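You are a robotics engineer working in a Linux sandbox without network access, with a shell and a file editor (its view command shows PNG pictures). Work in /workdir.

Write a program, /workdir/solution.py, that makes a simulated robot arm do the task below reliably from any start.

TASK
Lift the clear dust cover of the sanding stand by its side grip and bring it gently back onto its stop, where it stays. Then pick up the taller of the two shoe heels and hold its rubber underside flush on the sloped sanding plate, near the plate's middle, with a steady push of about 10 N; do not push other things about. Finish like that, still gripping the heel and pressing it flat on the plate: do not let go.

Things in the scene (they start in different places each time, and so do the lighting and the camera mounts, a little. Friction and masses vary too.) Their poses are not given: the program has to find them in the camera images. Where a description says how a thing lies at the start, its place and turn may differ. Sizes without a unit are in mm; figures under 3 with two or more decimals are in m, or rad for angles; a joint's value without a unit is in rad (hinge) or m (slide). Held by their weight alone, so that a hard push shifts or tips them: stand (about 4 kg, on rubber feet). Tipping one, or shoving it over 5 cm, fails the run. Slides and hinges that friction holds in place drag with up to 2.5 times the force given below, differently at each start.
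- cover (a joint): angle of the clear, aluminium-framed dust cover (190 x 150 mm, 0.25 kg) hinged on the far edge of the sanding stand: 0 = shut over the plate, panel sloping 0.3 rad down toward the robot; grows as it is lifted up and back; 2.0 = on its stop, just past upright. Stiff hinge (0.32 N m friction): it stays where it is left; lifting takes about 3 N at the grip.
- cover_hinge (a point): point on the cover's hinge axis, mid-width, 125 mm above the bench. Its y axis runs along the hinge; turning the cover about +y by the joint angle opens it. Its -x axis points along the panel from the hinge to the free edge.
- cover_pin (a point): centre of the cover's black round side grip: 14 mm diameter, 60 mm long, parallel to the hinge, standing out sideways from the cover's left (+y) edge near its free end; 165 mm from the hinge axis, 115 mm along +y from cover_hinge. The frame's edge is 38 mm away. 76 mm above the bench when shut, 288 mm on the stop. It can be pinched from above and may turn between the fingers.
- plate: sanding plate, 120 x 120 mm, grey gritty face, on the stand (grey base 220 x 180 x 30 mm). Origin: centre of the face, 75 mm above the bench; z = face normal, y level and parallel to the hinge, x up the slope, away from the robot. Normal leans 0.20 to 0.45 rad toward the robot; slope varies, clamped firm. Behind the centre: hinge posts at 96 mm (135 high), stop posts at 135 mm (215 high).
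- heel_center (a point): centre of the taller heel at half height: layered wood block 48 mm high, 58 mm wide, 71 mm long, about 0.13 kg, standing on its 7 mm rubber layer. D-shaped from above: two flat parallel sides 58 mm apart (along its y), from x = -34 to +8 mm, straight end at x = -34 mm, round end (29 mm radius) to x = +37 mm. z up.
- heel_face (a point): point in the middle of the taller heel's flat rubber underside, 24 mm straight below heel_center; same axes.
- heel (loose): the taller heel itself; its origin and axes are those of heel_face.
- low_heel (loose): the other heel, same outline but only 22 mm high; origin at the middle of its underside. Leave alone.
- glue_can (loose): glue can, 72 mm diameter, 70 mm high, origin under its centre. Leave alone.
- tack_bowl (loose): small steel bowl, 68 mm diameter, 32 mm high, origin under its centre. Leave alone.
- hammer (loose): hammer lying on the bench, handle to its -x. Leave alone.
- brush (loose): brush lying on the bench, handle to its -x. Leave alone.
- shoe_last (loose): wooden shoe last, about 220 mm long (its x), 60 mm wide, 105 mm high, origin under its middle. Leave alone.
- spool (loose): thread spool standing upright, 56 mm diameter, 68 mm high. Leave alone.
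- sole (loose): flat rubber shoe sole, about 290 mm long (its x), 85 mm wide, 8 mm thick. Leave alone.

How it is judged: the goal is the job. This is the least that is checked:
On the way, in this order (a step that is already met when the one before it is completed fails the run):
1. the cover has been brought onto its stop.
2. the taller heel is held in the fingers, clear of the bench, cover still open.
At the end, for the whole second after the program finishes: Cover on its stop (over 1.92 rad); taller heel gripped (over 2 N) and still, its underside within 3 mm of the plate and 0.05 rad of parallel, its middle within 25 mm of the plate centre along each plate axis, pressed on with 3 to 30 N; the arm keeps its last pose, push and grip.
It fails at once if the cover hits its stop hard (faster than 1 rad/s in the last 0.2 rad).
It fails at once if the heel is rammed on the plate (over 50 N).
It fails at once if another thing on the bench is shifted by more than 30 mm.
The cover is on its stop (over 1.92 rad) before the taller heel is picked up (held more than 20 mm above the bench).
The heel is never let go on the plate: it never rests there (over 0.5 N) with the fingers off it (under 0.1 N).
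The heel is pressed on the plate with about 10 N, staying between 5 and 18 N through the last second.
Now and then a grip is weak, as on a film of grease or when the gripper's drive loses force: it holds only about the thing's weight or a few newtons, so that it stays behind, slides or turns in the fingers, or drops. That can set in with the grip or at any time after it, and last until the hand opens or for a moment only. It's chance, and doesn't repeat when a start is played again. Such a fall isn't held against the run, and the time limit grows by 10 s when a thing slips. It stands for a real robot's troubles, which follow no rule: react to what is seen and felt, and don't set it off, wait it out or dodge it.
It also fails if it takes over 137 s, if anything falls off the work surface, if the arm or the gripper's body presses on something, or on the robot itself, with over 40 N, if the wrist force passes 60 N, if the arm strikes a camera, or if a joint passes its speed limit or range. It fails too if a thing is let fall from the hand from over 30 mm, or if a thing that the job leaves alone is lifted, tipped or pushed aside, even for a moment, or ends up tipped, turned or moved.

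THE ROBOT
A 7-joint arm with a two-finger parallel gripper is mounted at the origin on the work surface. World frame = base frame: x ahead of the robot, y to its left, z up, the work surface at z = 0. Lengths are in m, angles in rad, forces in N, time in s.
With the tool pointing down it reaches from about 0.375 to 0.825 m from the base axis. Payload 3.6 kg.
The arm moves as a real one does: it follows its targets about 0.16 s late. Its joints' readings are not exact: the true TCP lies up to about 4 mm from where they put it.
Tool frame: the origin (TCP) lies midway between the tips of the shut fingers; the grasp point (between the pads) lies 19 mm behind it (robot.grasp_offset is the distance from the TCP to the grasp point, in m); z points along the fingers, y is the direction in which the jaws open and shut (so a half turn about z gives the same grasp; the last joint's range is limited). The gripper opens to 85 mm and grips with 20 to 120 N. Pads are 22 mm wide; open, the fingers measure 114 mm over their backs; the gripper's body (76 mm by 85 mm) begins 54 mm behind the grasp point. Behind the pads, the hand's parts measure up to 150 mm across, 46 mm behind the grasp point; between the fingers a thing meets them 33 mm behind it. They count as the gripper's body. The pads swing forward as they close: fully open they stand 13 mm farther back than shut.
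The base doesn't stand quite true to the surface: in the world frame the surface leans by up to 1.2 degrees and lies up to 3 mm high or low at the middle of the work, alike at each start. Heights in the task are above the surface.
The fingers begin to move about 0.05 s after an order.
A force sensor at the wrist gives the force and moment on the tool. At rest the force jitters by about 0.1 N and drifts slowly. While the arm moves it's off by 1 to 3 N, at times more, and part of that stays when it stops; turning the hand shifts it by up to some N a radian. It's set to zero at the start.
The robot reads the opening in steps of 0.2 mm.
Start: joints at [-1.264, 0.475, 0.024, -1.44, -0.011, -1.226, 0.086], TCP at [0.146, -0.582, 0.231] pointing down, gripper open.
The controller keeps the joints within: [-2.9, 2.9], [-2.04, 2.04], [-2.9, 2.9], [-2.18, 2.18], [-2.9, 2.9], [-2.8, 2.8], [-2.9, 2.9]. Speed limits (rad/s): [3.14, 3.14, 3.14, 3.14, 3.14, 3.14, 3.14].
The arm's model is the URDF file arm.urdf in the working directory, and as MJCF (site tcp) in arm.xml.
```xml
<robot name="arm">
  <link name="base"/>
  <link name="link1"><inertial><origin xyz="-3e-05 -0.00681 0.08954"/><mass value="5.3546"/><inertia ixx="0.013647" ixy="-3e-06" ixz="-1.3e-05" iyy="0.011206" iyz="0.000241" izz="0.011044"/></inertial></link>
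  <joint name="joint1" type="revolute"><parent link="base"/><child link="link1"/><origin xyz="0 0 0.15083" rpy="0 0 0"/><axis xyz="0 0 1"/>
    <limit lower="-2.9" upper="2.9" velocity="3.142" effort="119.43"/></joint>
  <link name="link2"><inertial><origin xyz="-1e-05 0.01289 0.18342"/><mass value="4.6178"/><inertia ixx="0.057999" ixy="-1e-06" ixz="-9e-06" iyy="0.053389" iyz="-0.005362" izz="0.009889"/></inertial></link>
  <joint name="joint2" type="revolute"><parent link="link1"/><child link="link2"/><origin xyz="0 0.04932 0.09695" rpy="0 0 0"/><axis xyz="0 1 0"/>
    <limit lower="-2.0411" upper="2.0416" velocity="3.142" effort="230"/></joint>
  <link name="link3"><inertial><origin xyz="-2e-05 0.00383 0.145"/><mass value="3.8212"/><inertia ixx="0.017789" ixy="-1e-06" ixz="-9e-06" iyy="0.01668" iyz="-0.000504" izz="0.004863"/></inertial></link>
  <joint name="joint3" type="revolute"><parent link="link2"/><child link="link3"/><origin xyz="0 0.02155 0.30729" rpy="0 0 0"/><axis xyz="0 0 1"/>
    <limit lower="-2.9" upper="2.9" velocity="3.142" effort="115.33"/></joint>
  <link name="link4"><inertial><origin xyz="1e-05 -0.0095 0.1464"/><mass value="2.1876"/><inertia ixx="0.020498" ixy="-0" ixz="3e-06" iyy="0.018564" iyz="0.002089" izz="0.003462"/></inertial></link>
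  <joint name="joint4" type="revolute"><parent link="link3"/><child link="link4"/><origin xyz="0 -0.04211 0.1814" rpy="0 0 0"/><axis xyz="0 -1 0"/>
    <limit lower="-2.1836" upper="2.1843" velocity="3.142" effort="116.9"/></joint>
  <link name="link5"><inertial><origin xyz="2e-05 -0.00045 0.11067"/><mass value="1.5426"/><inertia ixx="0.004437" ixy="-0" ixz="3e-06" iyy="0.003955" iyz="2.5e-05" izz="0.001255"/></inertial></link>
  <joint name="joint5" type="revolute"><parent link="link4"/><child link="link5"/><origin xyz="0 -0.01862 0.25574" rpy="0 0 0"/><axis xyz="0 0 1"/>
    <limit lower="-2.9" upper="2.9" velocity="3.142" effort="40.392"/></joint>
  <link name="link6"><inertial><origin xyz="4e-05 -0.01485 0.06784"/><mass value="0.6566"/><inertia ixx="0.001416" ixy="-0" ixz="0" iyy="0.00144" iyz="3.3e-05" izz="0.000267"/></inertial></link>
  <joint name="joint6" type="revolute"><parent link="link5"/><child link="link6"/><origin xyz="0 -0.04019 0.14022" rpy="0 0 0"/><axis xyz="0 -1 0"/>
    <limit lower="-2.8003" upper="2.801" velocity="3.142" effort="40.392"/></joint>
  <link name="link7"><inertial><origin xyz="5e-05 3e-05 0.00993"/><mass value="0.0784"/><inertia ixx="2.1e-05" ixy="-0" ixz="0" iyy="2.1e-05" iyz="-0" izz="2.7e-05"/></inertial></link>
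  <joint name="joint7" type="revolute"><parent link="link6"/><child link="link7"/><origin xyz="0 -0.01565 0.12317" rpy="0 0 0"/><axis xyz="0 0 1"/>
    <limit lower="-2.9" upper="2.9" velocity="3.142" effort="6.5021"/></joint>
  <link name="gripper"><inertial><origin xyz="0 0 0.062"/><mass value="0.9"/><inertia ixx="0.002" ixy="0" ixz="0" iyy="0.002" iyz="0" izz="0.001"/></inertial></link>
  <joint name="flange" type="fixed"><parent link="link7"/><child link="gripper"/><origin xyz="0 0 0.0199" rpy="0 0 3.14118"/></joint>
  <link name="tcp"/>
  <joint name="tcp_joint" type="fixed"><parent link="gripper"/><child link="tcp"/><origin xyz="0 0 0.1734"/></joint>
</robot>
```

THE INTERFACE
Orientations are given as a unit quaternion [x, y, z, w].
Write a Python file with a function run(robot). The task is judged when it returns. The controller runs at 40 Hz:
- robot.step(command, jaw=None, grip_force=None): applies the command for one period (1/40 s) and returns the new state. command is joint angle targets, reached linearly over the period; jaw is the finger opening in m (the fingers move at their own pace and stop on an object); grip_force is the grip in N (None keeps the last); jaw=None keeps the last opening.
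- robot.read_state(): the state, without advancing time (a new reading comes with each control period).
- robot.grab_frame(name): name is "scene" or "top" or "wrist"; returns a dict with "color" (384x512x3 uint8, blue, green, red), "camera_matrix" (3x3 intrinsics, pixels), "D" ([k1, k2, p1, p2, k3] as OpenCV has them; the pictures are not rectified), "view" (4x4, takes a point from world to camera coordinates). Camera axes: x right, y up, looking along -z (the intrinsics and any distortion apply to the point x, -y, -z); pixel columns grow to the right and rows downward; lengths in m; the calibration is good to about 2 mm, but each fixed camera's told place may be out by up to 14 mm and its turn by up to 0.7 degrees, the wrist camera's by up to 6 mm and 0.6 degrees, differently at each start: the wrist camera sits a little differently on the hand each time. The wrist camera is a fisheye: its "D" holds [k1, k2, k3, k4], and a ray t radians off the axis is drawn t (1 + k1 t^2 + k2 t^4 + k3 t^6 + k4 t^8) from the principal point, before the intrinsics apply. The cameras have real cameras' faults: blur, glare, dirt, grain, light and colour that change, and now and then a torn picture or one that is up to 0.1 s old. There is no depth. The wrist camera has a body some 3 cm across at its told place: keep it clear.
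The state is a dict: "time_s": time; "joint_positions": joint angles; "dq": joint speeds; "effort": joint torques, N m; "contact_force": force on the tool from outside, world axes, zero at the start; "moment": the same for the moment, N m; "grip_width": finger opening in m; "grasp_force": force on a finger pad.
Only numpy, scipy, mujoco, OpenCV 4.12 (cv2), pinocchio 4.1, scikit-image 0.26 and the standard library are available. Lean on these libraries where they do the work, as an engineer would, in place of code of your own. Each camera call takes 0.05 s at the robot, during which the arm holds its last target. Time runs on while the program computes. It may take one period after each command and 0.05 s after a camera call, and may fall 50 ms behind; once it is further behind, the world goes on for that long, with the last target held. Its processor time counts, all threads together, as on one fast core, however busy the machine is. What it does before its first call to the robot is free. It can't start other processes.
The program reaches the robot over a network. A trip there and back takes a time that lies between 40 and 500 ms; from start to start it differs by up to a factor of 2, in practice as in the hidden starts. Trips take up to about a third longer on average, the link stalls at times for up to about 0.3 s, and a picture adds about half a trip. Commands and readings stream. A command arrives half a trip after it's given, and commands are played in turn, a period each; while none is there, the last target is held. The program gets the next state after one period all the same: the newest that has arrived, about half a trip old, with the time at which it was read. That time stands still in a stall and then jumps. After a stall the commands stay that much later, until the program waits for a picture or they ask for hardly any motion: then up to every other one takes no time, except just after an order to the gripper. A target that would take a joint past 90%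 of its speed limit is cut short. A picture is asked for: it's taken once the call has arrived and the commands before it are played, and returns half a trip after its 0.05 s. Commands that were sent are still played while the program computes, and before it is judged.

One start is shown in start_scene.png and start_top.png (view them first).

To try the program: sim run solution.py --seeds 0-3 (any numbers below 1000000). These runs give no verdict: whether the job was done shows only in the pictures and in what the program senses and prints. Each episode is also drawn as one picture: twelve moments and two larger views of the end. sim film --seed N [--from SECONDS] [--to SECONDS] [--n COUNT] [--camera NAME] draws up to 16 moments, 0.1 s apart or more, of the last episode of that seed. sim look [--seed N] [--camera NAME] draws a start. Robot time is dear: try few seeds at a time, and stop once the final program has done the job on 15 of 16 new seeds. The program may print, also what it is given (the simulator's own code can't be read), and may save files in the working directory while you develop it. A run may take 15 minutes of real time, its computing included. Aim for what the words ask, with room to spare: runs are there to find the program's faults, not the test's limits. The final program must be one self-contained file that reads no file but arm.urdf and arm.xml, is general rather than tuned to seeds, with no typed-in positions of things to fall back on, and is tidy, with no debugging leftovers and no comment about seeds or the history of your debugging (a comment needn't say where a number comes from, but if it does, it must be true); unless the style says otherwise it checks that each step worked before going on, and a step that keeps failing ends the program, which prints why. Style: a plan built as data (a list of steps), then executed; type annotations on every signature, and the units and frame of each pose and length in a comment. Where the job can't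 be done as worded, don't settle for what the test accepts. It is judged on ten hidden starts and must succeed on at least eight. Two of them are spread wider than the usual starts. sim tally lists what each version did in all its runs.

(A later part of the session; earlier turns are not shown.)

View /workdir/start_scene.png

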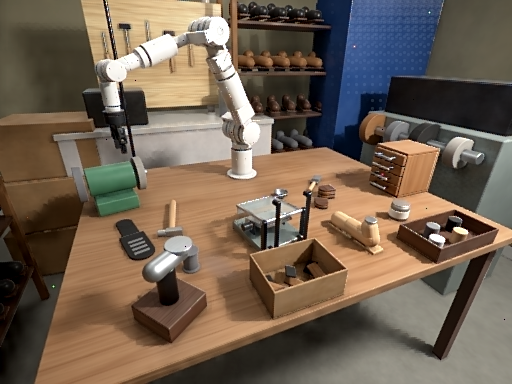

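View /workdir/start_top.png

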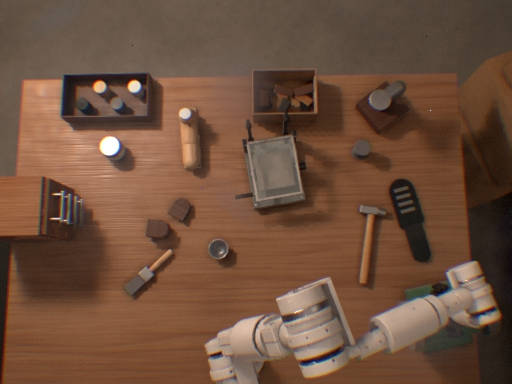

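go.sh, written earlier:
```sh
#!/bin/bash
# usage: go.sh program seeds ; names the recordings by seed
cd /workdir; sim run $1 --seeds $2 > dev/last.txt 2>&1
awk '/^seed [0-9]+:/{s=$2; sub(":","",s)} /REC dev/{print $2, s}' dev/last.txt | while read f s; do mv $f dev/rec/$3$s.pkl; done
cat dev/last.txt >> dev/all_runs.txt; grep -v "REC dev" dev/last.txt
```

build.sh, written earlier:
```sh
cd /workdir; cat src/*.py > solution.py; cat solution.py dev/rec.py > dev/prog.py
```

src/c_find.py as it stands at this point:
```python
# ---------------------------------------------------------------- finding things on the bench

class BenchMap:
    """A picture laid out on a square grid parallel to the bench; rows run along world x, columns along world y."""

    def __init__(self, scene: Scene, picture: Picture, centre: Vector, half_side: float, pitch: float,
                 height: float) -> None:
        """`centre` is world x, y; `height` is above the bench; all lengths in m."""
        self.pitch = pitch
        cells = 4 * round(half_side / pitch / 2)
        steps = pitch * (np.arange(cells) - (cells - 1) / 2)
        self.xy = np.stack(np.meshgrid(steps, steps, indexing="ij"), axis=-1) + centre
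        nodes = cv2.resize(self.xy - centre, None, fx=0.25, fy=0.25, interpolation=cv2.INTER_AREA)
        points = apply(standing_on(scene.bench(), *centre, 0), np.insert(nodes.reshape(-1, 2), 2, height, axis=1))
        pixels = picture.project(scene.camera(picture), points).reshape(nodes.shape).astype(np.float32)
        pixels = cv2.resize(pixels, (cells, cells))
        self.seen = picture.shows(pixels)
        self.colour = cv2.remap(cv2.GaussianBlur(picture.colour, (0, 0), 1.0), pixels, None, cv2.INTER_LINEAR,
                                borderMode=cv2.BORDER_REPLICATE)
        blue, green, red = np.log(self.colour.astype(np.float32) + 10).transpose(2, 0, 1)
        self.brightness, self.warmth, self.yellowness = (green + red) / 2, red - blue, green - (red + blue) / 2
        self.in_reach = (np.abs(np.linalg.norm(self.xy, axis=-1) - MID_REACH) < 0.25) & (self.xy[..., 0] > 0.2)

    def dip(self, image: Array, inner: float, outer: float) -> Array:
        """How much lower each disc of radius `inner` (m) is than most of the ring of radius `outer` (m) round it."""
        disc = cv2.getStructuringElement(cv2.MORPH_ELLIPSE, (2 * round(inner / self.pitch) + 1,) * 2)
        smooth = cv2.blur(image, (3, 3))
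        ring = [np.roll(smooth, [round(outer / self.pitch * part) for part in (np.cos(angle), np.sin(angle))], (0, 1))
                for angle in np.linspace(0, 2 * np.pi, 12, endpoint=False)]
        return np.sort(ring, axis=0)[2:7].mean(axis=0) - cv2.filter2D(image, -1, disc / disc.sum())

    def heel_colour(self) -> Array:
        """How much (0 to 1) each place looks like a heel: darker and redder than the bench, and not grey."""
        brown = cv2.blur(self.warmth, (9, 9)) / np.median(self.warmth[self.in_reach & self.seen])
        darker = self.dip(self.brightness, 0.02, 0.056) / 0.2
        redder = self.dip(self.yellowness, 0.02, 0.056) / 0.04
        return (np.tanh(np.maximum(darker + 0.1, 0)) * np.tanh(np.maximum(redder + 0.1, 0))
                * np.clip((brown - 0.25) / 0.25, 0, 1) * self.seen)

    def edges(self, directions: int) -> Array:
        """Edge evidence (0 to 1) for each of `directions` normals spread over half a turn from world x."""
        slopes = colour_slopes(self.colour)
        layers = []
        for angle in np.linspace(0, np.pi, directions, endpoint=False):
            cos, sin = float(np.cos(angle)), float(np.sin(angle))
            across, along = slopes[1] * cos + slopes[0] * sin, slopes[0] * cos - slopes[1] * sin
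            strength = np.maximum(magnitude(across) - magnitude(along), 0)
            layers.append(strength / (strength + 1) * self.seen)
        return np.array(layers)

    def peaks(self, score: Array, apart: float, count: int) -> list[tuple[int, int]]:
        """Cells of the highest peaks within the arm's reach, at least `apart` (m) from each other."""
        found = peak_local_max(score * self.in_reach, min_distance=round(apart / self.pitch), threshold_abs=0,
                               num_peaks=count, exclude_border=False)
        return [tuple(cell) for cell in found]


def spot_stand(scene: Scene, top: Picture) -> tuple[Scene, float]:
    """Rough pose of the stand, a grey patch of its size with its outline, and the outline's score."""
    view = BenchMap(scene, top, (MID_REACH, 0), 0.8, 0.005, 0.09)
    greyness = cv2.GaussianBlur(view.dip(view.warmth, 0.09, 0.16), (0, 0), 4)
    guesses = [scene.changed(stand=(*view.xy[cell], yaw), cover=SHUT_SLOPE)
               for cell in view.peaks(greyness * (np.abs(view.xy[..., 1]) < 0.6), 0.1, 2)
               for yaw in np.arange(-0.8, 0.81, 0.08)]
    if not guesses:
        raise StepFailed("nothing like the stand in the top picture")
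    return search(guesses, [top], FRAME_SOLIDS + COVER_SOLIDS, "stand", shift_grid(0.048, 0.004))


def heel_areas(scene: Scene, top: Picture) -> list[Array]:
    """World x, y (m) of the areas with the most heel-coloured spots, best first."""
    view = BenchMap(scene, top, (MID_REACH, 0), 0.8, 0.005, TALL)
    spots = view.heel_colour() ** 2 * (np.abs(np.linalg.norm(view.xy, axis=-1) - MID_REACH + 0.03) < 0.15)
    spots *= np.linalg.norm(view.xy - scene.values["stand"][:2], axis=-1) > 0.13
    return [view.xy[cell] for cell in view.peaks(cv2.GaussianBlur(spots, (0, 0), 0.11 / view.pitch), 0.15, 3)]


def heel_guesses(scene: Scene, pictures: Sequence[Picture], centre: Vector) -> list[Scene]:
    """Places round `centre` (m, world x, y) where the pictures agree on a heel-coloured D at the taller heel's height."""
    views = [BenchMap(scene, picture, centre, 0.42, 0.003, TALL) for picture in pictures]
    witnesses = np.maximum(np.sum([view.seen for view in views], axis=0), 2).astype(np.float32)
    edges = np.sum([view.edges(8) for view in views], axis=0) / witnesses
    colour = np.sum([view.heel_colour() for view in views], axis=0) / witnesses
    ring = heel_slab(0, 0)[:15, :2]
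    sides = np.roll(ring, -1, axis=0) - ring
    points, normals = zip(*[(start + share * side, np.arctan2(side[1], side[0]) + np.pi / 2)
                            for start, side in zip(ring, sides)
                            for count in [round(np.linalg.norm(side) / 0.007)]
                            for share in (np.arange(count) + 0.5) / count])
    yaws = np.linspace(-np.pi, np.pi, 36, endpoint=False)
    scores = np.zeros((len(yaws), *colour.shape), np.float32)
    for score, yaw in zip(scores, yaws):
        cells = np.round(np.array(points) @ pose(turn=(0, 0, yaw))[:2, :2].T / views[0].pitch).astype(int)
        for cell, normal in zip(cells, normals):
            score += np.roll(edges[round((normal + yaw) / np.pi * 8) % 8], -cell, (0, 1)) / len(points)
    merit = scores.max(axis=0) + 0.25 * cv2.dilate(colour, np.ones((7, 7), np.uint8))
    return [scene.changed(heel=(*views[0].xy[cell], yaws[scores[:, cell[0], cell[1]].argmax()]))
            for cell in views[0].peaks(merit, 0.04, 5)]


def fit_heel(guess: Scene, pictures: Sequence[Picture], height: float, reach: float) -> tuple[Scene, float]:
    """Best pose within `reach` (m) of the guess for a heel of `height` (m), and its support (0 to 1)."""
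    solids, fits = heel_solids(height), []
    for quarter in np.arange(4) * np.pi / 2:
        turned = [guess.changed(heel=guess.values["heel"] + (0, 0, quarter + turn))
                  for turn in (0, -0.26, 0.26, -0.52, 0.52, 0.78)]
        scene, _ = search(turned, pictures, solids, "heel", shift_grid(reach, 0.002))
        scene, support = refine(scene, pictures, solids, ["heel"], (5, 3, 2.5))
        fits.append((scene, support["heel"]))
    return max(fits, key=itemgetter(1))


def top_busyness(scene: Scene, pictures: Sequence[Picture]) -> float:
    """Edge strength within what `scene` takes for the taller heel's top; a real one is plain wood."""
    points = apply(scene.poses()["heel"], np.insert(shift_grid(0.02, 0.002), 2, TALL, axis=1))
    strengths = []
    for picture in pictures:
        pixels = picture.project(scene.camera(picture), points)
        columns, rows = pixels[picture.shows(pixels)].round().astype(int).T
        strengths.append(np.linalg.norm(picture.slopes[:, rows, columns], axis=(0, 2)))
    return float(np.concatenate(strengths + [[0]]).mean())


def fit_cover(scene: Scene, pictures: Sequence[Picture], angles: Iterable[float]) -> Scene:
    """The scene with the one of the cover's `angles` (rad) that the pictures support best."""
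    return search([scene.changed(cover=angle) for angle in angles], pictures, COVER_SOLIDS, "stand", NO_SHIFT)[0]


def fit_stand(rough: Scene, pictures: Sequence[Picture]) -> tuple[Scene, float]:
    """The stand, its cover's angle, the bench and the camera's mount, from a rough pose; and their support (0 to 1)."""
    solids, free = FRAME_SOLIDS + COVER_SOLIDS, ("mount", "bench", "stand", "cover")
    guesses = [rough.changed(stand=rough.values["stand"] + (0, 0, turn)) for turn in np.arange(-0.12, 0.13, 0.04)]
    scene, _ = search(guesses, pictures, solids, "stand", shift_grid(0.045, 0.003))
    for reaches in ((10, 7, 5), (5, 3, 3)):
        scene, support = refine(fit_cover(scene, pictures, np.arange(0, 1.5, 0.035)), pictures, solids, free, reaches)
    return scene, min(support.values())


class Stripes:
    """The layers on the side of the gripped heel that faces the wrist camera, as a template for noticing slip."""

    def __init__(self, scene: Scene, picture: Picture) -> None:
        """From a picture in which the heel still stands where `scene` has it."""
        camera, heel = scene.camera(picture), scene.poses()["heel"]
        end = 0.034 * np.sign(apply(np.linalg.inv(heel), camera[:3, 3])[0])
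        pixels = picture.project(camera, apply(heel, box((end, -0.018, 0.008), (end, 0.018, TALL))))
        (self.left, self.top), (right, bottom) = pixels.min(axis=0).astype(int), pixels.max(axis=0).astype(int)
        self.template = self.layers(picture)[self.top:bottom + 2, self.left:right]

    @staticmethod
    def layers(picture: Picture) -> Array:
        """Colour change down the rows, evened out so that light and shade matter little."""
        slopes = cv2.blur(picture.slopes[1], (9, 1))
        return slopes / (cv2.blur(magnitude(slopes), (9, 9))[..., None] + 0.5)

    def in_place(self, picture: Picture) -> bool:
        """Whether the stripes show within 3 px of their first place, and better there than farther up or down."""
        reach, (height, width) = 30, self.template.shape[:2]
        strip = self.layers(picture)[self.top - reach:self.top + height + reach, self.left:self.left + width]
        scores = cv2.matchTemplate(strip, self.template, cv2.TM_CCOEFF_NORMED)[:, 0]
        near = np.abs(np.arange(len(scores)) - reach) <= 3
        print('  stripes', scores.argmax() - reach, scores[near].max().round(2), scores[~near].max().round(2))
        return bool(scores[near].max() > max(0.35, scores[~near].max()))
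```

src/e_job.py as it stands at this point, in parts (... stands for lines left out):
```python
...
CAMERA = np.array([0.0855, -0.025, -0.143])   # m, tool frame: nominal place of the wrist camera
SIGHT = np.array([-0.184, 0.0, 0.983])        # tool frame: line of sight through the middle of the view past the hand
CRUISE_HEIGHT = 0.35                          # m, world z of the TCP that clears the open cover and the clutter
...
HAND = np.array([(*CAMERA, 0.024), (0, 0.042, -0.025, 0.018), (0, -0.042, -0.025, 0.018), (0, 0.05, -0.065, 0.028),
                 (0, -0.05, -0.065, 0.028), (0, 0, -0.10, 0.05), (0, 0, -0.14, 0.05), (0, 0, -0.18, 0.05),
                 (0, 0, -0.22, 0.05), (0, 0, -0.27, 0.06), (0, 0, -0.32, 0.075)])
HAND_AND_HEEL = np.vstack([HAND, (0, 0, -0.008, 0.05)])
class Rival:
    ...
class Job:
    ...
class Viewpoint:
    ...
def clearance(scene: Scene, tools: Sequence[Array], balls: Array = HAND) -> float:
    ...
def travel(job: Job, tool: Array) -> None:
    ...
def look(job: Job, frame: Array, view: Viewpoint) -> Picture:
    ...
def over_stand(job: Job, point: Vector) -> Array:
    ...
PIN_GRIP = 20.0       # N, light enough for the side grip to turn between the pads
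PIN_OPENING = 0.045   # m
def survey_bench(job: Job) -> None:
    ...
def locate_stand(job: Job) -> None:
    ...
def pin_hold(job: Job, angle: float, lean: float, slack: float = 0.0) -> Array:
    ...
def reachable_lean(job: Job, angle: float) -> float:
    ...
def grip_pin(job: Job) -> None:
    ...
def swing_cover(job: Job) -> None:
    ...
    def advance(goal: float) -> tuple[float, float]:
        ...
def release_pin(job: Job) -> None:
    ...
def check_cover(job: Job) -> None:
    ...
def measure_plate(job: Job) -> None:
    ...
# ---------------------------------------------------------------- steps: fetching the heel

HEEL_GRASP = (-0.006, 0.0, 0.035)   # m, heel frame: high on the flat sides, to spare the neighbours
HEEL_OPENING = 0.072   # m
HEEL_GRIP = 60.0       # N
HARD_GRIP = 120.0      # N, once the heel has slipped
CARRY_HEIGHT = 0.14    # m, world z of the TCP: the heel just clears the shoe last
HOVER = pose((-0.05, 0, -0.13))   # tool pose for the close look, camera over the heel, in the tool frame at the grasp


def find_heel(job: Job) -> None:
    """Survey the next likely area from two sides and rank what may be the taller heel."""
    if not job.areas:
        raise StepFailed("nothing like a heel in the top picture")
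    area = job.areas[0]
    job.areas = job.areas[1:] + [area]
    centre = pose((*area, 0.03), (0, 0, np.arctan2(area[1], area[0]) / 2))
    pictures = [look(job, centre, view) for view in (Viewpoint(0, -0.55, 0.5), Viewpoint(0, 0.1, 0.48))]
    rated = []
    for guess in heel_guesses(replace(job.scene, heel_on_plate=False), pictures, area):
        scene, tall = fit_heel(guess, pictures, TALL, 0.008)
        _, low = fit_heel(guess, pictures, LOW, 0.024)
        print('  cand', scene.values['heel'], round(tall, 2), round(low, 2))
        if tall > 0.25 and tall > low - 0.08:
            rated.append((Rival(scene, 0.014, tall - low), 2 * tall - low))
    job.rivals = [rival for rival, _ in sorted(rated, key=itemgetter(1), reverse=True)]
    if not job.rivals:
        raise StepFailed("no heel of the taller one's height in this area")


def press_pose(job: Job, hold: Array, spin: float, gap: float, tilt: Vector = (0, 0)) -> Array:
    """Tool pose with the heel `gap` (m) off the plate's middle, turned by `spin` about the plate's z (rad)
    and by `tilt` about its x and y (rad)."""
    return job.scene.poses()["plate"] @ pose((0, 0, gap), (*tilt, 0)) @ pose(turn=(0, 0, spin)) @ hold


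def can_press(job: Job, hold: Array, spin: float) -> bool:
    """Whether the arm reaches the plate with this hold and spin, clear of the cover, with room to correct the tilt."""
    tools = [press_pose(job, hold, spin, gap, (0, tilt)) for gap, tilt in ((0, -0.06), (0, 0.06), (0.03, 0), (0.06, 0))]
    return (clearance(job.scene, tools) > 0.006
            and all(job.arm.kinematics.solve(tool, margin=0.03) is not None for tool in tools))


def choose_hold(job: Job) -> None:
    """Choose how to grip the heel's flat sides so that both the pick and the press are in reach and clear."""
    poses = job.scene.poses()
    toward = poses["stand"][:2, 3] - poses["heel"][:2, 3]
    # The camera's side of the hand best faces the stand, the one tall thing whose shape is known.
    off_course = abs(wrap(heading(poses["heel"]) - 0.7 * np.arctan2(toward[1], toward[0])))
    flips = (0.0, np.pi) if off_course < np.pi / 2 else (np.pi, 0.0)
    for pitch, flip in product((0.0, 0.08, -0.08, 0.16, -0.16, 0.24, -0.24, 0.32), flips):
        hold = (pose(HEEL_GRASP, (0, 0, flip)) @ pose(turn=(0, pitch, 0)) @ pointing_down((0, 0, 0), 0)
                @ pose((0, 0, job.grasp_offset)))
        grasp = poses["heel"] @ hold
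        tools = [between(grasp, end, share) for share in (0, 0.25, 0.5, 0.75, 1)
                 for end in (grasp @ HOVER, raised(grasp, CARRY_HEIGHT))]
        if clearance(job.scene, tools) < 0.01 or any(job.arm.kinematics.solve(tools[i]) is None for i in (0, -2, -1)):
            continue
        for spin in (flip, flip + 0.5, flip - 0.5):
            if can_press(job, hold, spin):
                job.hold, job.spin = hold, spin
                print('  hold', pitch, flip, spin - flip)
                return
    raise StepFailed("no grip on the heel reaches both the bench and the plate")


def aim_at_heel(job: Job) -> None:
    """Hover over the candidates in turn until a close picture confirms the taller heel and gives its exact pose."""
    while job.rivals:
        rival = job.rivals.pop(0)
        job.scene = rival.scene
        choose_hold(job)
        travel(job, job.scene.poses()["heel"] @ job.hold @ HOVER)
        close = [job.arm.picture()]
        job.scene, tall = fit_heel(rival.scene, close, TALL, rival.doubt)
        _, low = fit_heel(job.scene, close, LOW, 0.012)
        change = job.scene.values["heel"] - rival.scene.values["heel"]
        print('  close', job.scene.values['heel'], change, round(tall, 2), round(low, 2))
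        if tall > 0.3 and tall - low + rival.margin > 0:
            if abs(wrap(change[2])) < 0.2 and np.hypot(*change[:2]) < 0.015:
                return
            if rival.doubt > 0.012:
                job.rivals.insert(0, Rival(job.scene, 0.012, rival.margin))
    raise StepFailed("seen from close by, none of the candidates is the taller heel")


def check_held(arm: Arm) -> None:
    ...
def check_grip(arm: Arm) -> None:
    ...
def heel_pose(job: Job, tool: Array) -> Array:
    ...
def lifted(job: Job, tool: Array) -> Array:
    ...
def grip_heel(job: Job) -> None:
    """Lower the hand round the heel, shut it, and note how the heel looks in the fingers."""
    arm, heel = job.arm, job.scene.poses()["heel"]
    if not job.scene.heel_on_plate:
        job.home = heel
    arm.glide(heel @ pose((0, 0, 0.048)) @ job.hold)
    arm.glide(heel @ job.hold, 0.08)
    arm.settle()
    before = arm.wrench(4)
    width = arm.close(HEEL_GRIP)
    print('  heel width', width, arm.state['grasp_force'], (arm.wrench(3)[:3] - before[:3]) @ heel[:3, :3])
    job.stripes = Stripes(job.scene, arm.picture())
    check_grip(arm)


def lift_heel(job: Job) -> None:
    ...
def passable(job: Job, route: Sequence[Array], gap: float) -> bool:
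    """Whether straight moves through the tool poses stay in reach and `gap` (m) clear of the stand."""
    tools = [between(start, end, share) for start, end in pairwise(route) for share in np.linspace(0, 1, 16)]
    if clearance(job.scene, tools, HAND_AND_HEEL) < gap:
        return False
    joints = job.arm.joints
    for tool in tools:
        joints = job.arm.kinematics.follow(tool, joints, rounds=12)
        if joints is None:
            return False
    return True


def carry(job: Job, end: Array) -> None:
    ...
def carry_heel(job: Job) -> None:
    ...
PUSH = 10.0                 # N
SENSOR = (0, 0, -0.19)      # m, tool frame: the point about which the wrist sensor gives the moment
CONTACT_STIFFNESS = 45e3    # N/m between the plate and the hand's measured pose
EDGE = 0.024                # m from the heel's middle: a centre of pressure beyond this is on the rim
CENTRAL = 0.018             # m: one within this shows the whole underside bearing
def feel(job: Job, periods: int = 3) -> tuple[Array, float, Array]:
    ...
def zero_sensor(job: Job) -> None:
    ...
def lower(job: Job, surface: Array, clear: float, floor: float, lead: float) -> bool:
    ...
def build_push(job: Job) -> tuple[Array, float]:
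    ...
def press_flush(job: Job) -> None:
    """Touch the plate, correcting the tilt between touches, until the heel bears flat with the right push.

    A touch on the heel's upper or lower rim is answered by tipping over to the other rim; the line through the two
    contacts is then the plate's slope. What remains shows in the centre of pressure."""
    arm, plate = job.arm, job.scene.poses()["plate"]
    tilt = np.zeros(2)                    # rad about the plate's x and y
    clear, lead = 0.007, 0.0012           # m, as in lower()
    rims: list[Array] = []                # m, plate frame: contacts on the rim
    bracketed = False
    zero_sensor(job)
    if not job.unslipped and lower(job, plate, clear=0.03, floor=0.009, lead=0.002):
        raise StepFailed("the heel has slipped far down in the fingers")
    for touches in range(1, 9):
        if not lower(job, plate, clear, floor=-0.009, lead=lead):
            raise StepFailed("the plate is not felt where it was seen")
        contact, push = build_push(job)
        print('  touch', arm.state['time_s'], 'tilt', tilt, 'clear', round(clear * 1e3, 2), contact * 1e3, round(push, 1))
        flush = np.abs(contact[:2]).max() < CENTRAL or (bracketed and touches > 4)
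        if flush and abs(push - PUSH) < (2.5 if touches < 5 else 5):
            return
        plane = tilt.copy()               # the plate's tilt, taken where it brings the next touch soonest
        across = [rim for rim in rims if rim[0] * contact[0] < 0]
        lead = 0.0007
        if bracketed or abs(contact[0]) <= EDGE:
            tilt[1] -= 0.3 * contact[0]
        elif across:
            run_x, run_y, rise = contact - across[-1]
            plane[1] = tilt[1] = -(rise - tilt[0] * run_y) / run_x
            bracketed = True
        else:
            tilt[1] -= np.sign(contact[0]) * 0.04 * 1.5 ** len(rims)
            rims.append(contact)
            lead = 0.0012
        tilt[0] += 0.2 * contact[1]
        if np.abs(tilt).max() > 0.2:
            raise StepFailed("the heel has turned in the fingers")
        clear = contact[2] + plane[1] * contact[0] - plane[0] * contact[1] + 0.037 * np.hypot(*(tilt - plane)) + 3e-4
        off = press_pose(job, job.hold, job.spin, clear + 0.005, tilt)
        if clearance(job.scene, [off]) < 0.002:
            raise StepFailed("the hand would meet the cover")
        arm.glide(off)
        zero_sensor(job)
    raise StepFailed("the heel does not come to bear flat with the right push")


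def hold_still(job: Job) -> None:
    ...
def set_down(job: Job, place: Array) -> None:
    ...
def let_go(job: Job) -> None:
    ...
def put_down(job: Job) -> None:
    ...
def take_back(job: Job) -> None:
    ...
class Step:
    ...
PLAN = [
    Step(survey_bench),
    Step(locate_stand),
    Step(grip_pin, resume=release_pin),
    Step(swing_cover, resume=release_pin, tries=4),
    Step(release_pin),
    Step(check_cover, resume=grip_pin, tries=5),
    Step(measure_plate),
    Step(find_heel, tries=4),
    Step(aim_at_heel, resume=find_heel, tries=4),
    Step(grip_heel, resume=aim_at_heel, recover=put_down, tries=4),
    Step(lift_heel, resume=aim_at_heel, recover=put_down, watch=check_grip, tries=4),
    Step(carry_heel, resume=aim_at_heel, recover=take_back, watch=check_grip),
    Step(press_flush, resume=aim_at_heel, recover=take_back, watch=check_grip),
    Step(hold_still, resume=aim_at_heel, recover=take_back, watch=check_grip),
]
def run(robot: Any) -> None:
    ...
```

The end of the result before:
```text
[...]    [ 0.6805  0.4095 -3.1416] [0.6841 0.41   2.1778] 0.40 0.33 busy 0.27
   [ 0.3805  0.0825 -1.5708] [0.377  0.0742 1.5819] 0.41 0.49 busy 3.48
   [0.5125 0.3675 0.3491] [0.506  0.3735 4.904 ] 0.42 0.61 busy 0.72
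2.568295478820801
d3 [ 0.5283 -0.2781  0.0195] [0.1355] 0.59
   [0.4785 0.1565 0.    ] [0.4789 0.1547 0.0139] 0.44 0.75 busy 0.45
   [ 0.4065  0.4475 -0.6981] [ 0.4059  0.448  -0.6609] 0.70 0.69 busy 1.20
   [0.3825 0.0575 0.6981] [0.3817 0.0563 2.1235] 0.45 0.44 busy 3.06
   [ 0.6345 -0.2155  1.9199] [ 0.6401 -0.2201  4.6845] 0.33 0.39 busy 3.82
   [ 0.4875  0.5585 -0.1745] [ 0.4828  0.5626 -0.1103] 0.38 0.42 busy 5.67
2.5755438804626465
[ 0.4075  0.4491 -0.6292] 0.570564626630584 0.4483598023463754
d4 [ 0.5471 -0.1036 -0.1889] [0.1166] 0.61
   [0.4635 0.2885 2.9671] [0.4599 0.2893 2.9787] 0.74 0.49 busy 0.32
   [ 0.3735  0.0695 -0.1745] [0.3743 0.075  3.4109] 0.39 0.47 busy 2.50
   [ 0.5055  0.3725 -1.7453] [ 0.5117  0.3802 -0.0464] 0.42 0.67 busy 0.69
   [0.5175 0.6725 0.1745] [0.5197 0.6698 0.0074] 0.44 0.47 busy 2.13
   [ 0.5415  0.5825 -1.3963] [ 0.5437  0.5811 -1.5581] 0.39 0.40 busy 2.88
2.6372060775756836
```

```bash
cd /workdir && python3 - <<'E'
s=open('/workdir/src/c_find.py').read()
a=s.index("def heel_areas"); b=s.index("def heel_guesses")
s=s[:a]+'''def heel_areas(scene: Scene, top: Picture) -> list[Array]:
    """World x, y (m) of places to survey: the densest cluster of heel-coloured spots, then spots away from it."""
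    view = BenchMap(scene, top, (MID_REACH, 0), 0.8, 0.005, TALL)
    spots = view.heel_colour() ** 2 * (np.abs(np.linalg.norm(view.xy, axis=-1) - MID_REACH + 0.02) < 0.15)
    spots *= np.linalg.norm(view.xy - scene.values["stand"][:2], axis=-1) > 0.13
    density = cv2.GaussianBlur(spots, (0, 0), 0.11 / view.pitch)
    areas: list[Array] = []
    for cell in view.peaks(density, 0.15, 1) + view.peaks(spots * density, 0.05, 8):
        if all(np.linalg.norm(view.xy[cell] - area) > 0.1 for area in areas):
            areas.append(view.xy[cell])
    return areas


'''+s[b:]
open('/workdir/src/c_find.py','w').write(s)
s=open('/workdir/src/e_job.py').read()
a=s.index("def find_heel"); b=s.index("def press_pose")
s=s[:a]+'''def find_heel(job: Job) -> None:
    """Survey the next likely area from two sides and rank what may be the taller heel."""
    if not job.areas:
        raise StepFailed("the top picture shows no more places where a heel may be")
    area = job.areas.pop(0)
    centre = pose((*area, 0.03), (0, 0, np.arctan2(area[1], area[0]) / 2))
    pictures = [look(job, centre, view) for view in (Viewpoint(0, -0.55, 0.5), Viewpoint(0, 0.1, 0.48))]
    rated = []
    for guess in heel_guesses(replace(job.scene, heel_on_plate=False), pictures, area):
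        if top_busyness(guess, pictures) > 2.0:
            continue
        scene, tall = fit_heel(guess, pictures, TALL, 0.008)
        low = fit_heel(guess, pictures, LOW, 0.024)[1] if tall > 0.36 else 1.0
        print('  cand', scene.values['heel'], round(tall, 2), round(low, 2), round(top_busyness(scene, pictures), 2))
        if tall > low - 0.1:
            rated.append((Rival(scene, 0.014, tall - low), 2 * tall - low))
    job.rivals = [rival for rival, _ in sorted(rated, key=itemgetter(1), reverse=True)[:3]]
    if not job.rivals:
        raise StepFailed("no heel of the taller one's height in this area")


'''+s[b:]
s=s.replace('''HOVER = pose((-0.05, 0, -0.13))   # tool pose for the close look, camera over the heel, in the tool frame at the grasp''','''HOVER = pose((-0.05, 0, -0.215))   # m, tool frame at the grasp: camera over the heel, fingers above all clutter''')
s=s.replace('''def choose_hold(job: Job) -> None:
    """Choose how to grip the heel's flat sides so that both the pick and the press are in reach and clear."""''','''def choose_hold(job: Job) -> bool:
    """Choose a grip on the heel's flat sides with both the pick and the press in reach and clear, if there is one."""''')
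s=s.replace('''                return
    raise StepFailed("no grip on the heel reaches both the bench and the plate")''','''                return True
    return False''')
s=s.replace('''        choose_hold(job)
        travel(''','''        if not choose_hold(job):
            continue
        travel(''')
s=s.replace('''        if tall > 0.3 and tall - low + rival.margin > 0:''','''        if tall > 0.42 and tall - low + rival.margin > 0.03 and top_busyness(job.scene, close) < 2.0:''').replace("round(tall, 2), round(low, 2))\n        if tall > 0.42","round(tall, 2), round(low, 2), round(top_busyness(job.scene, close), 2))\n        if tall > 0.42")
s=s.replace('"seen from close by, none of the candidates is the taller heel"','"none of the candidates proves to be the taller heel, within reach"')
s=s.replace('''        tools = [between(grasp, end, share) for share in (0, 0.25, 0.5, 0.75, 1)
                 for end in (grasp @ HOVER, raised(grasp, CARRY_HEIGHT))]
        if clearance(job.scene, tools) < 0.01 or any(job.arm.kinematics.solve(tools[i]) is None for i in (0, -2, -1)):
            continue''','''        way = [grasp @ HOVER, pose(0.18 * poses["heel"][:3, 2]) @ grasp, grasp]
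        tools = [between(start, end, share) for start, end in pairwise(way) for share in np.linspace(0, 1, 6)]
        if clearance(job.scene, tools) < 0.01 or any(job.arm.kinematics.solve(tool) is None for tool in way):
            continue''')
s=s.replace('''    arm.glide(heel @ pose((0, 0, 0.048)) @ job.hold)
    arm.glide(heel @ job.hold, 0.08)
''','''    arm.glide(heel @ pose((0, 0, 0.18)) @ job.hold)
    arm.glide(heel @ pose((0, 0, 0.04)) @ job.hold)
    arm.glide(heel @ job.hold, 0.08)
''')
s=s.replace('''    bracketed = False
    zero''','''    bracketed = False
    gains, last = np.array([0.15, 0.2]), np.zeros(2)   # rad of tilt per m of pressure off centre, and that offset
    zero''')
s=s.replace('''        lead = 0.0007
        if bracketed or abs(contact[0]) <= EDGE:
            tilt[1] -= 0.3 * contact[0]
''','''        lead = 0.0007
        gains[last * contact[:2] < 0] *= 0.6
        last = contact[:2]
        if bracketed or abs(contact[0]) <= EDGE:
            tilt[1] -= gains[0] * contact[0]
''').replace("            bracketed = True\n","            bracketed, last = True, last * (0, 1)\n            gains[0] = 0.15\n").replace("tilt[0] += 0.2 * contact[1]","tilt[0] += gains[1] * contact[1]")
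s=s.replace("0.04 * 1.5 ** len(rims)","0.03 * 1.6 ** len(rims)")
open('/workdir/src/e_job.py','w').write(s)
E
sh dev/build.sh; sed -i 's/| while read f s/| while read f s/; s#grep -v "REC dev" dev/last.txt#grep -v -e "REC dev" -e "printed:" -e " drawn, " dev/last.txt | sed "s/np.float..//g; s/array//g; s/(forces smoothed.*limit)//" | sed -E "s/([0-9]\\.[0-9]{4})[0-9]+/\\1/g"#' dev/go.sh; dev/go.sh dev/prog.py 3,5,30 e
```

```text
seed 3: ran (98.52 s, 2.87 s of it while the program computed)
  peaks : {'wrist_N': 13.78, 'joint_speed': 0.52}
      0.0 s  survey_bench
      top [ 0.5305 -0.2845 -0.    ] 0.6280
      0.0 s  locate_stand
      stand {'mount': ([ 0.0014,  0.0005, -0.0006,  0.0001,  0.0002,  0.0036]), 'bench': ([ 0.0035, -0.0102, -0.0044]), 'stand': ([ 0.5281, -0.2781,  0.0184]), 'cover': ([0.1349])} 0.5927
     10.5 s  grip_pin
      pin width 0.0130 22.2815 [-0.0262  0.5617  0.3667]
     16.6 s  swing_cover
      stop at 1.9898 7.0229 5.0193 -0.0002
     27.4 s  release_pin
     28.8 s  check_cover
      cover [ 0.5284 -0.2776  0.0124] 1.9941 {'stand': 0.6137, 'cover': 0.5729}
     30.8 s  measure_plate
      plate [ 0.5287 -0.2775  0.0167] [(([0.2146]), ([-0.0078]), 0.81), (([0.2164]), ([-0.0078]), 0.82), (([0.2226]), ([-0.0077]), 0.81), (([0.2442]), ([-0.0088]), 0.78)]
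     34.6 s  find_heel
      cand [0.4778 0.1539 0.0077] 0.45 0.76 0.49
      cand [ 0.4074  0.4373 -0.6487] 0.71 0.65 1.64
     42.0 s  aim_at_heel
      hold 0.0 0.0 0.0
      close [ 0.4059  0.4494 -0.6363] [-0.0015  0.0121  0.0124] 0.47 0.42 0.59
     46.0 s  grip_heel
      heel width 0.0567 69.1369 [-0.8303  0.9739 10.9899]
     51.1 s  lift_heel
      stripes 0 0.93 0.7
     53.1 s  carry_heel
      route 2 0.02
      stripes -1 0.27 0.18
     61.5 s  press_flush
         71.67 F 1.3 cop [ 37. -17.] h 5.06 cmd 3.87
         71.93 F 5.0 cop [ 19. -26.] h 5.00 cmd 3.87
         72.18 F 9.7 cop [ 13. -21.] h 4.90 cmd 3.87
         72.42 F 14.7 cop [  8. -20.] h 4.85 cmd 3.87
         72.68 F 14.8 cop [ 10. -20.] h 4.86 cmd 3.87
      touch 72.9 tilt [0. 0.] clear 7.0 [  8.858  -19.3926   5.2014] 14.8
         76.47 F 1.7 cop [37. 22.] h 4.95 cmd 4.26
         76.71 F 7.9 cop [16. 18.] h 4.89 cmd 4.26
         76.99 F 8.8 cop [17. 18.] h 4.89 cmd 4.26
         77.23 F 9.2 cop [16. 15.] h 4.87 cmd 4.26
         77.48 F 9.3 cop [15. 19.] h 4.89 cmd 4.26
         77.72 F 9.3 cop [16. 18.] h 4.88 cmd 4.26
         77.97 F 9.3 cop [15. 18.] h 4.88 cmd 4.26
         78.21 F 9.3 cop [17. 19.] h 4.87 cmd 4.25
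         78.47 F 9.2 cop [16. 19.] h 4.87 cmd 4.25
         78.72 F 9.3 cop [17. 20.] h 4.88 cmd 4.25
         78.97 F 9.2 cop [16. 21.] h 4.88 cmd 4.25
         79.23 F 9.2 cop [16. 18.] h 4.88 cmd 4.25
         79.49 F 9.3 cop [18. 19.] h 4.88 cmd 4.25
         79.73 F 9.3 cop [17. 17.] h 4.88 cmd 4.25
         79.98 F 9.3 cop [15. 19.] h 4.88 cmd 4.25
      touch 80.2083 tilt [-0.0039 -0.0013] clear 5.65 [17.4056 18.3379  5.038 ] 9.3
         83.71 F 1.9 cop [-29. -28.] h 5.01 cmd 4.30
         83.89 F 3.7 cop [-29. -21.] h 4.97 cmd 4.30
         84.21 F 7.4 cop [-19. -22.] h 4.92 cmd 4.30
         84.46 F 8.5 cop [-18. -22.] h 4.91 cmd 4.30
         84.71 F 8.6 cop [-16. -22.] h 4.91 cmd 4.30
         84.95 F 8.5 cop [-18. -21.] h 4.91 cmd 4.28
         85.21 F 8.5 cop [-17. -20.] h 4.92 cmd 4.26
         85.45 F 8.5 cop [-17. -22.] h 4.91 cmd 4.23
         85.68 F 8.6 cop [-17. -22.] h 4.92 cmd 4.21
         85.96 F 8.6 cop [-19. -22.] h 4.91 cmd 4.19
         86.20 F 8.5 cop [-18. -21.] h 4.91 cmd 4.17
         86.42 F 8.9 cop [-18. -20.] h 4.91 cmd 4.15
         86.68 F 8.9 cop [-16. -21.] h 4.90 cmd 4.13
         86.95 F 8.8 cop [-16. -21.] h 4.90 cmd 4.11
         87.21 F 8.8 cop [-18. -22.] h 4.91 cmd 4.10
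         87.44 F 8.9 cop [-16. -20.] h 4.91 cmd 4.08
         87.71 F 8.9 cop [-16. -22.] h 4.91 cmd 4.06
         87.95 F 8.9 cop [-18. -22.] h 4.91 cmd 4.04
         88.20 F 8.8 cop [-17. -23.] h 4.90 cmd 4.03
         88.44 F 9.2 cop [-15. -23.] h 4.90 cmd 4.01
         88.71 F 9.2 cop [-16. -24.] h 4.90 cmd 4.00
         88.96 F 9.1 cop [-16. -22.] h 4.90 cmd 3.99
         89.21 F 9.1 cop [-15. -21.] h 4.90 cmd 3.98
         89.43 F 9.1 cop [-16. -22.] h 4.89 cmd 3.98
         89.71 F 9.1 cop [-17. -21.] h 4.91 cmd 3.96
         89.94 F 9.3 cop [-16. -21.] h 4.91 cmd 3.95
         90.21 F 11.7 cop [-13. -20.] h 4.88 cmd 3.95
         90.46 F 11.9 cop [-14. -20.] h 4.87 cmd 3.95
         90.70 F 11.9 cop [-13. -20.] h 4.87 cmd 3.95
         90.95 F 12.0 cop [-13. -21.] h 4.87 cmd 3.95
      touch 91.175 tilt [-0.0017 -0.0039] clear 5.51 [-13.5926 -21.4947   5.1109] 11.9
         94.68 F 1.9 cop [12. 23.] h 4.96 cmd 4.26
         94.92 F 3.9 cop [ 5. 22.] h 4.93 cmd 4.26
         95.17 F 9.2 cop [-1. 11.] h 4.89 cmd 4.26
         95.43 F 9.7 cop [-1. 10.] h 4.87 cmd 4.26
         95.68 F 9.7 cop [-1.  9.] h 4.87 cmd 4.26
      touch 95.875 tilt [-0.0032 -0.0027] clear 5.5 [-1.4825  9.5928  5.0536] 9.7
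     95.9 s  hold_still
    The heel is flush on the plate, pressed on with 9.6 N. [-0.001   0.0094  0.    ]
seed 5: ran (83.52 s, 3.01 s of it while the program computed)
  peaks : {'wrist_N': 16.63, 'joint_speed': 0.47}
      0.0 s  survey_bench
      top [ 0.5455 -0.0205 -0.08  ] 0.7038
      0.0 s  locate_stand
      stand {'mount': ([ 0.0031,  0.0016, -0.0022, -0.0052, -0.0101,  0.0099]), 'bench': ([-0.0012, -0.0008, -0.0026]), 'stand': ([ 0.5446, -0.0188, -0.1148]), 'cover': ([0.1241])} 0.5590
     10.3 s  grip_pin
      pin width 0.0131 21.9903 [ 0.3829 -0.351   1.137 ]
     16.3 s  swing_cover
      stop at 1.9850 8.0090 5.9569 0.0012
     27.6 s  release_pin
     28.9 s  check_cover
      cover [ 0.5474 -0.0187 -0.1191] 1.9839 {'cover': 0.5516, 'stand': 0.5885}
     31.4 s  measure_plate
      plate [ 0.5479 -0.0186 -0.1158] [(([0.2174]), ([-0.0099]), 0.79), (([0.2185]), ([-0.0098]), 0.79), (([0.2187]), ([-0.0102]), 0.79), (([0.2236]), ([-0.0097]), 0.8)]
     34.5 s  find_heel
      cand [ 0.5036  0.1801 -0.7748] 0.7 0.52 0.44
      cand [0.53   0.316  0.4262] 0.53 0.73 0.77
      cand [0.6582 0.2187 3.06  ] 0.37 0.43 1.63
     41.0 s  aim_at_heel
      hold 0.0 0.0 0.0
      close [ 0.5018  0.177  -0.78  ] [-0.0017 -0.0031 -0.0052] 0.75 0.47 0.48
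     45.1 s  grip_heel
      heel width 0.0569 69.1109 [-0.0094  0.956  16.5152]
     50.0 s  lift_heel
      stripes 0 0.9 0.33
     51.9 s  carry_heel
      route 2 0.02
      stripes -1 0.56 0.25
     56.2 s  press_flush
         60.96 F 1.9 cop [  6. -37.] h 4.47 cmd 3.33
         61.21 F 11.3 cop [-26. -20.] h 4.29 cmd 3.33
      touch 61.25 tilt [0. 0.] clear 7.0 [-27.2066 -20.5671   4.5373] 11.8
         64.71 F 1.6 cop [30.  1.] h 4.27 cmd 3.12
         64.94 F 6.6 cop [32. -0.] h 4.13 cmd 3.12
      touch 65.0 tilt [-0.0041  0.03  ] clear 5.96 [30.6129 -0.5805  3.3789] 7.9
         67.69 F 1.4 cop [ 8. 24.] h 3.98 cmd 3.28
         67.94 F 6.6 cop [-1. 24.] h 3.92 cmd 3.28
         68.20 F 7.6 cop [-2. 23.] h 3.93 cmd 3.28
         68.46 F 10.9 cop [-0. 21.] h 3.87 cmd 3.28
         68.70 F 10.9 cop [ 2. 22.] h 3.87 cmd 3.28
      touch 68.925 tilt [-0.0042  0.0186] clear 4.25 [ 1.3378 23.7525  4.0114] 11.0
         72.25 F 1.8 cop [-18. -21.] h 3.98 cmd 3.29
         72.50 F 7.1 cop [-13. -20.] h 3.93 cmd 3.29
         72.75 F 7.5 cop [-15. -21.] h 3.93 cmd 3.29
         73.00 F 7.7 cop [-14. -19.] h 3.92 cmd 3.28
         73.26 F 7.8 cop [-13. -20.] h 3.93 cmd 3.25
         73.50 F 7.9 cop [-14. -20.] h 3.92 cmd 3.22
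         73.76 F 7.8 cop [-13. -22.] h 3.93 cmd 3.18
         73.97 F 7.7 cop [-14. -22.] h 3.93 cmd 3.15
         74.23 F 7.8 cop [-13. -20.] h 3.92 cmd 3.12
         74.51 F 7.9 cop [-12. -21.] h 3.92 cmd 3.08
         74.75 F 8.0 cop [-10. -21.] h 3.92 cmd 3.05
         75.00 F 8.0 cop [-11. -22.] h 3.93 cmd 3.02
         75.25 F 10.1 cop [-11. -24.] h 3.88 cmd 3.00
         75.50 F 10.4 cop [ -9. -22.] h 3.88 cmd 3.00
         75.74 F 10.4 cop [ -8. -22.] h 3.88 cmd 3.00
         75.99 F 10.4 cop [ -8. -21.] h 3.89 cmd 3.00
         76.25 F 10.4 cop [ -8. -21.] h 3.89 cmd 3.00
      touch 76.4167 tilt [-0.0014  0.0184] clear 4.54 [ -9.0361 -21.2035   4.3071] 10.5
         79.73 F 1.9 cop [0. 4.] h 3.94 cmd 3.24
         79.97 F 8.0 cop [-3. -2.] h 3.89 cmd 3.24
         80.22 F 9.4 cop [-3. -1.] h 3.88 cmd 3.24
         80.47 F 9.9 cop [-3. -2.] h 3.87 cmd 3.24
         80.73 F 10.0 cop [-3. -0.] h 3.88 cmd 3.24
      touch 80.9583 tilt [-0.0029  0.0192] clear 4.48 [-2.7495 -0.2182  4.1654] 10.0
     81.0 s  hold_still
    The heel is flush on the plate, pressed on with 10.0 N. [-0.0044 -0.      0.    ]
seed 30: ran (106.87 s, 3.25 s of it while the program computed)
  peaks : {'wrist_N': 14.69, 'joint_speed': 0.45}
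      0.0 s  survey_bench
      top [ 0.5995 -0.0775  0.08  ] 0.6133
      0.0 s  locate_stand
      stand {'mount': ([ 0.0033, -0.0022, -0.008 , -0.0095, -0.0029,  0.0044]), 'bench': ([ 0.0048, -0.0078, -0.0014]), 'stand': ([ 0.6119, -0.0753,  0.0207]), 'cover': ([0.2655])} 0.5287
     10.1 s  grip_pin
      pin width 0.0130 22.3222 [ 0.1804 -0.5555  0.7941]
     15.7 s  swing_cover
      stop at 1.9913 7.2422 5.1483 0.0018
     26.2 s  release_pin
     27.5 s  check_cover
      cover [ 0.6131 -0.075   0.0146] 1.9973 {'stand': 0.6691, 'cover': 0.6718}
     29.3 s  measure_plate
      plate [ 0.6133 -0.075   0.017 ] [(([0.3803]), ([-0.0192]), 0.7), (([0.3779]), ([-0.0194]), 0.7), (([0.3795]), ([-0.0192]), 0.69), (([0.3892]), ([-0.0176]), 0.68)]
     32.4 s  find_heel
      cand [0.477  0.1997 1.6021] 0.44 0.57 0.63
      cand [0.6029 0.3106 3.0315] 0.66 0.46 0.53
      cand [ 0.6188  0.3716 -2.5806] 0.35 1.0 1.56
      cand [ 0.405   0.0626 -1.508 ] 0.43 0.48 1.81
     38.7 s  aim_at_heel
      hold 0.0 3.1415 0.0
      close [0.6015 0.3116 3.0085] [-0.0014  0.001  -0.0231] 0.55 0.38 0.53
     42.0 s  grip_heel
      heel width 0.0572 34.7318 [-0.2306 -0.1397  0.9536]
     47.0 s  lift_heel
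      stripes 0 0.86 0.5
     48.7 s  carry_heel
      route 2 0.02
      stripes -1 0.71 0.41
     54.2 s  press_flush
         59.32 F 2.2 cop [-32.  29.] h 3.37 cmd 2.21
         59.57 F 5.5 cop [-15.  16.] h 2.77 cmd 2.21
         59.83 F 5.8 cop [-13.  15.] h 2.43 cmd 2.21
         60.07 F 5.9 cop [-8. 17.] h 2.33 cmd 2.18
         60.32 F 6.1 cop [-4. 19.] h 2.31 cmd 2.12
         60.57 F 5.8 cop [-3. 19.] h 2.24 cmd 2.06
         60.81 F 5.7 cop [-1. 12.] h 2.18 cmd 1.99
         61.08 F 5.7 cop [-3. 15.] h 2.13 cmd 1.93
         61.33 F 5.8 cop [-1. 14.] h 2.06 cmd 1.86
         61.57 F 5.9 cop [-4. 14.] h 2.00 cmd 1.80
         61.82 F 5.8 cop [-7. 13.] h 1.94 cmd 1.74
         62.07 F 5.8 cop [-7. 17.] h 1.86 cmd 1.68
         62.31 F 5.8 cop [-10.  16.] h 1.79 cmd 1.61
         62.57 F 5.9 cop [-7. 14.] h 1.74 cmd 1.55
         62.83 F 5.7 cop [-9. 15.] h 1.66 cmd 1.49
         63.07 F 5.8 cop [-10.  15.] h 1.62 cmd 1.42
         63.33 F 5.7 cop [-8. 16.] h 1.54 cmd 1.36
         63.57 F 5.7 cop [-5. 17.] h 1.49 cmd 1.30
         63.81 F 5.7 cop [-3. 19.] h 1.43 cmd 1.23
         64.07 F 5.6 cop [ 0. 20.] h 1.35 cmd 1.17
         64.33 F 5.6 cop [ 1. 20.] h 1.25 cmd 1.10
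         64.56 F 5.6 cop [ 1. 23.] h 1.17 cmd 1.04
         64.82 F 5.6 cop [ 2. 25.] h 1.10 cmd 0.97
         65.07 F 5.7 cop [ 5. 24.] h 1.03 cmd 0.90
         65.32 F 5.6 cop [ 1. 25.] h 0.99 cmd 0.84
         65.57 F 5.8 cop [-1. 25.] h 0.89 cmd 0.77
             failed: the heel slides in the fingers under the push
      route 2 0.02
     78.9 s  aim_at_heel
      hold 0.0 3.1415 0.0
      close [0.6017 0.3109 3.0133] [ 0.0003 -0.0008  0.0046] 0.55 0.38 0.56
     80.2 s  grip_heel
      heel width 0.0567 69.2929 [ 0.278  -0.5788  8.9625]
     85.0 s  lift_heel
      stripes 0 0.88 0.48
     86.8 s  carry_heel
      route 2 0.02
      stripes -1 0.78 0.43
     92.2 s  press_flush
         96.86 F 1.6 cop [-37. -37.] h 4.08 cmd 2.93
         97.09 F 8.8 cop [-35. -20.] h 3.95 cmd 2.93
      touch 97.15 tilt [0. 0.] clear 7.0 [34.3694 19.9833  4.1497] 9.1
         100.21 F 1.4 cop [ 37. -37.] h 3.87 cmd 2.73
         100.45 F 9.8 cop [31. -5.] h 3.54 cmd 2.73
      touch 100.5167 tilt [ 0.004 -0.03 ] clear 5.57 [-31.4085   2.7612   2.8732] 10.5
         103.14 F 1.5 cop [22. -8.] h 3.59 cmd 2.93
         103.38 F 7.2 cop [ 5. 14.] h 3.53 cmd 2.93
         103.63 F 9.0 cop [ 2. 15.] h 3.53 cmd 2.93
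         103.88 F 9.2 cop [ 3. 15.] h 3.53 cmd 2.93
         104.14 F 9.4 cop [ 3. 16.] h 3.54 cmd 2.93
      touch 104.3583 tilt [ 0.0045 -0.0184] clear 3.76 [ -1.1454 -13.4418   3.6438] 9.3
    104.4 s  hold_still
    The heel is flush on the plate, pressed on with 9.4 N. [0.002  0.0151 0.    ]
3 run
```

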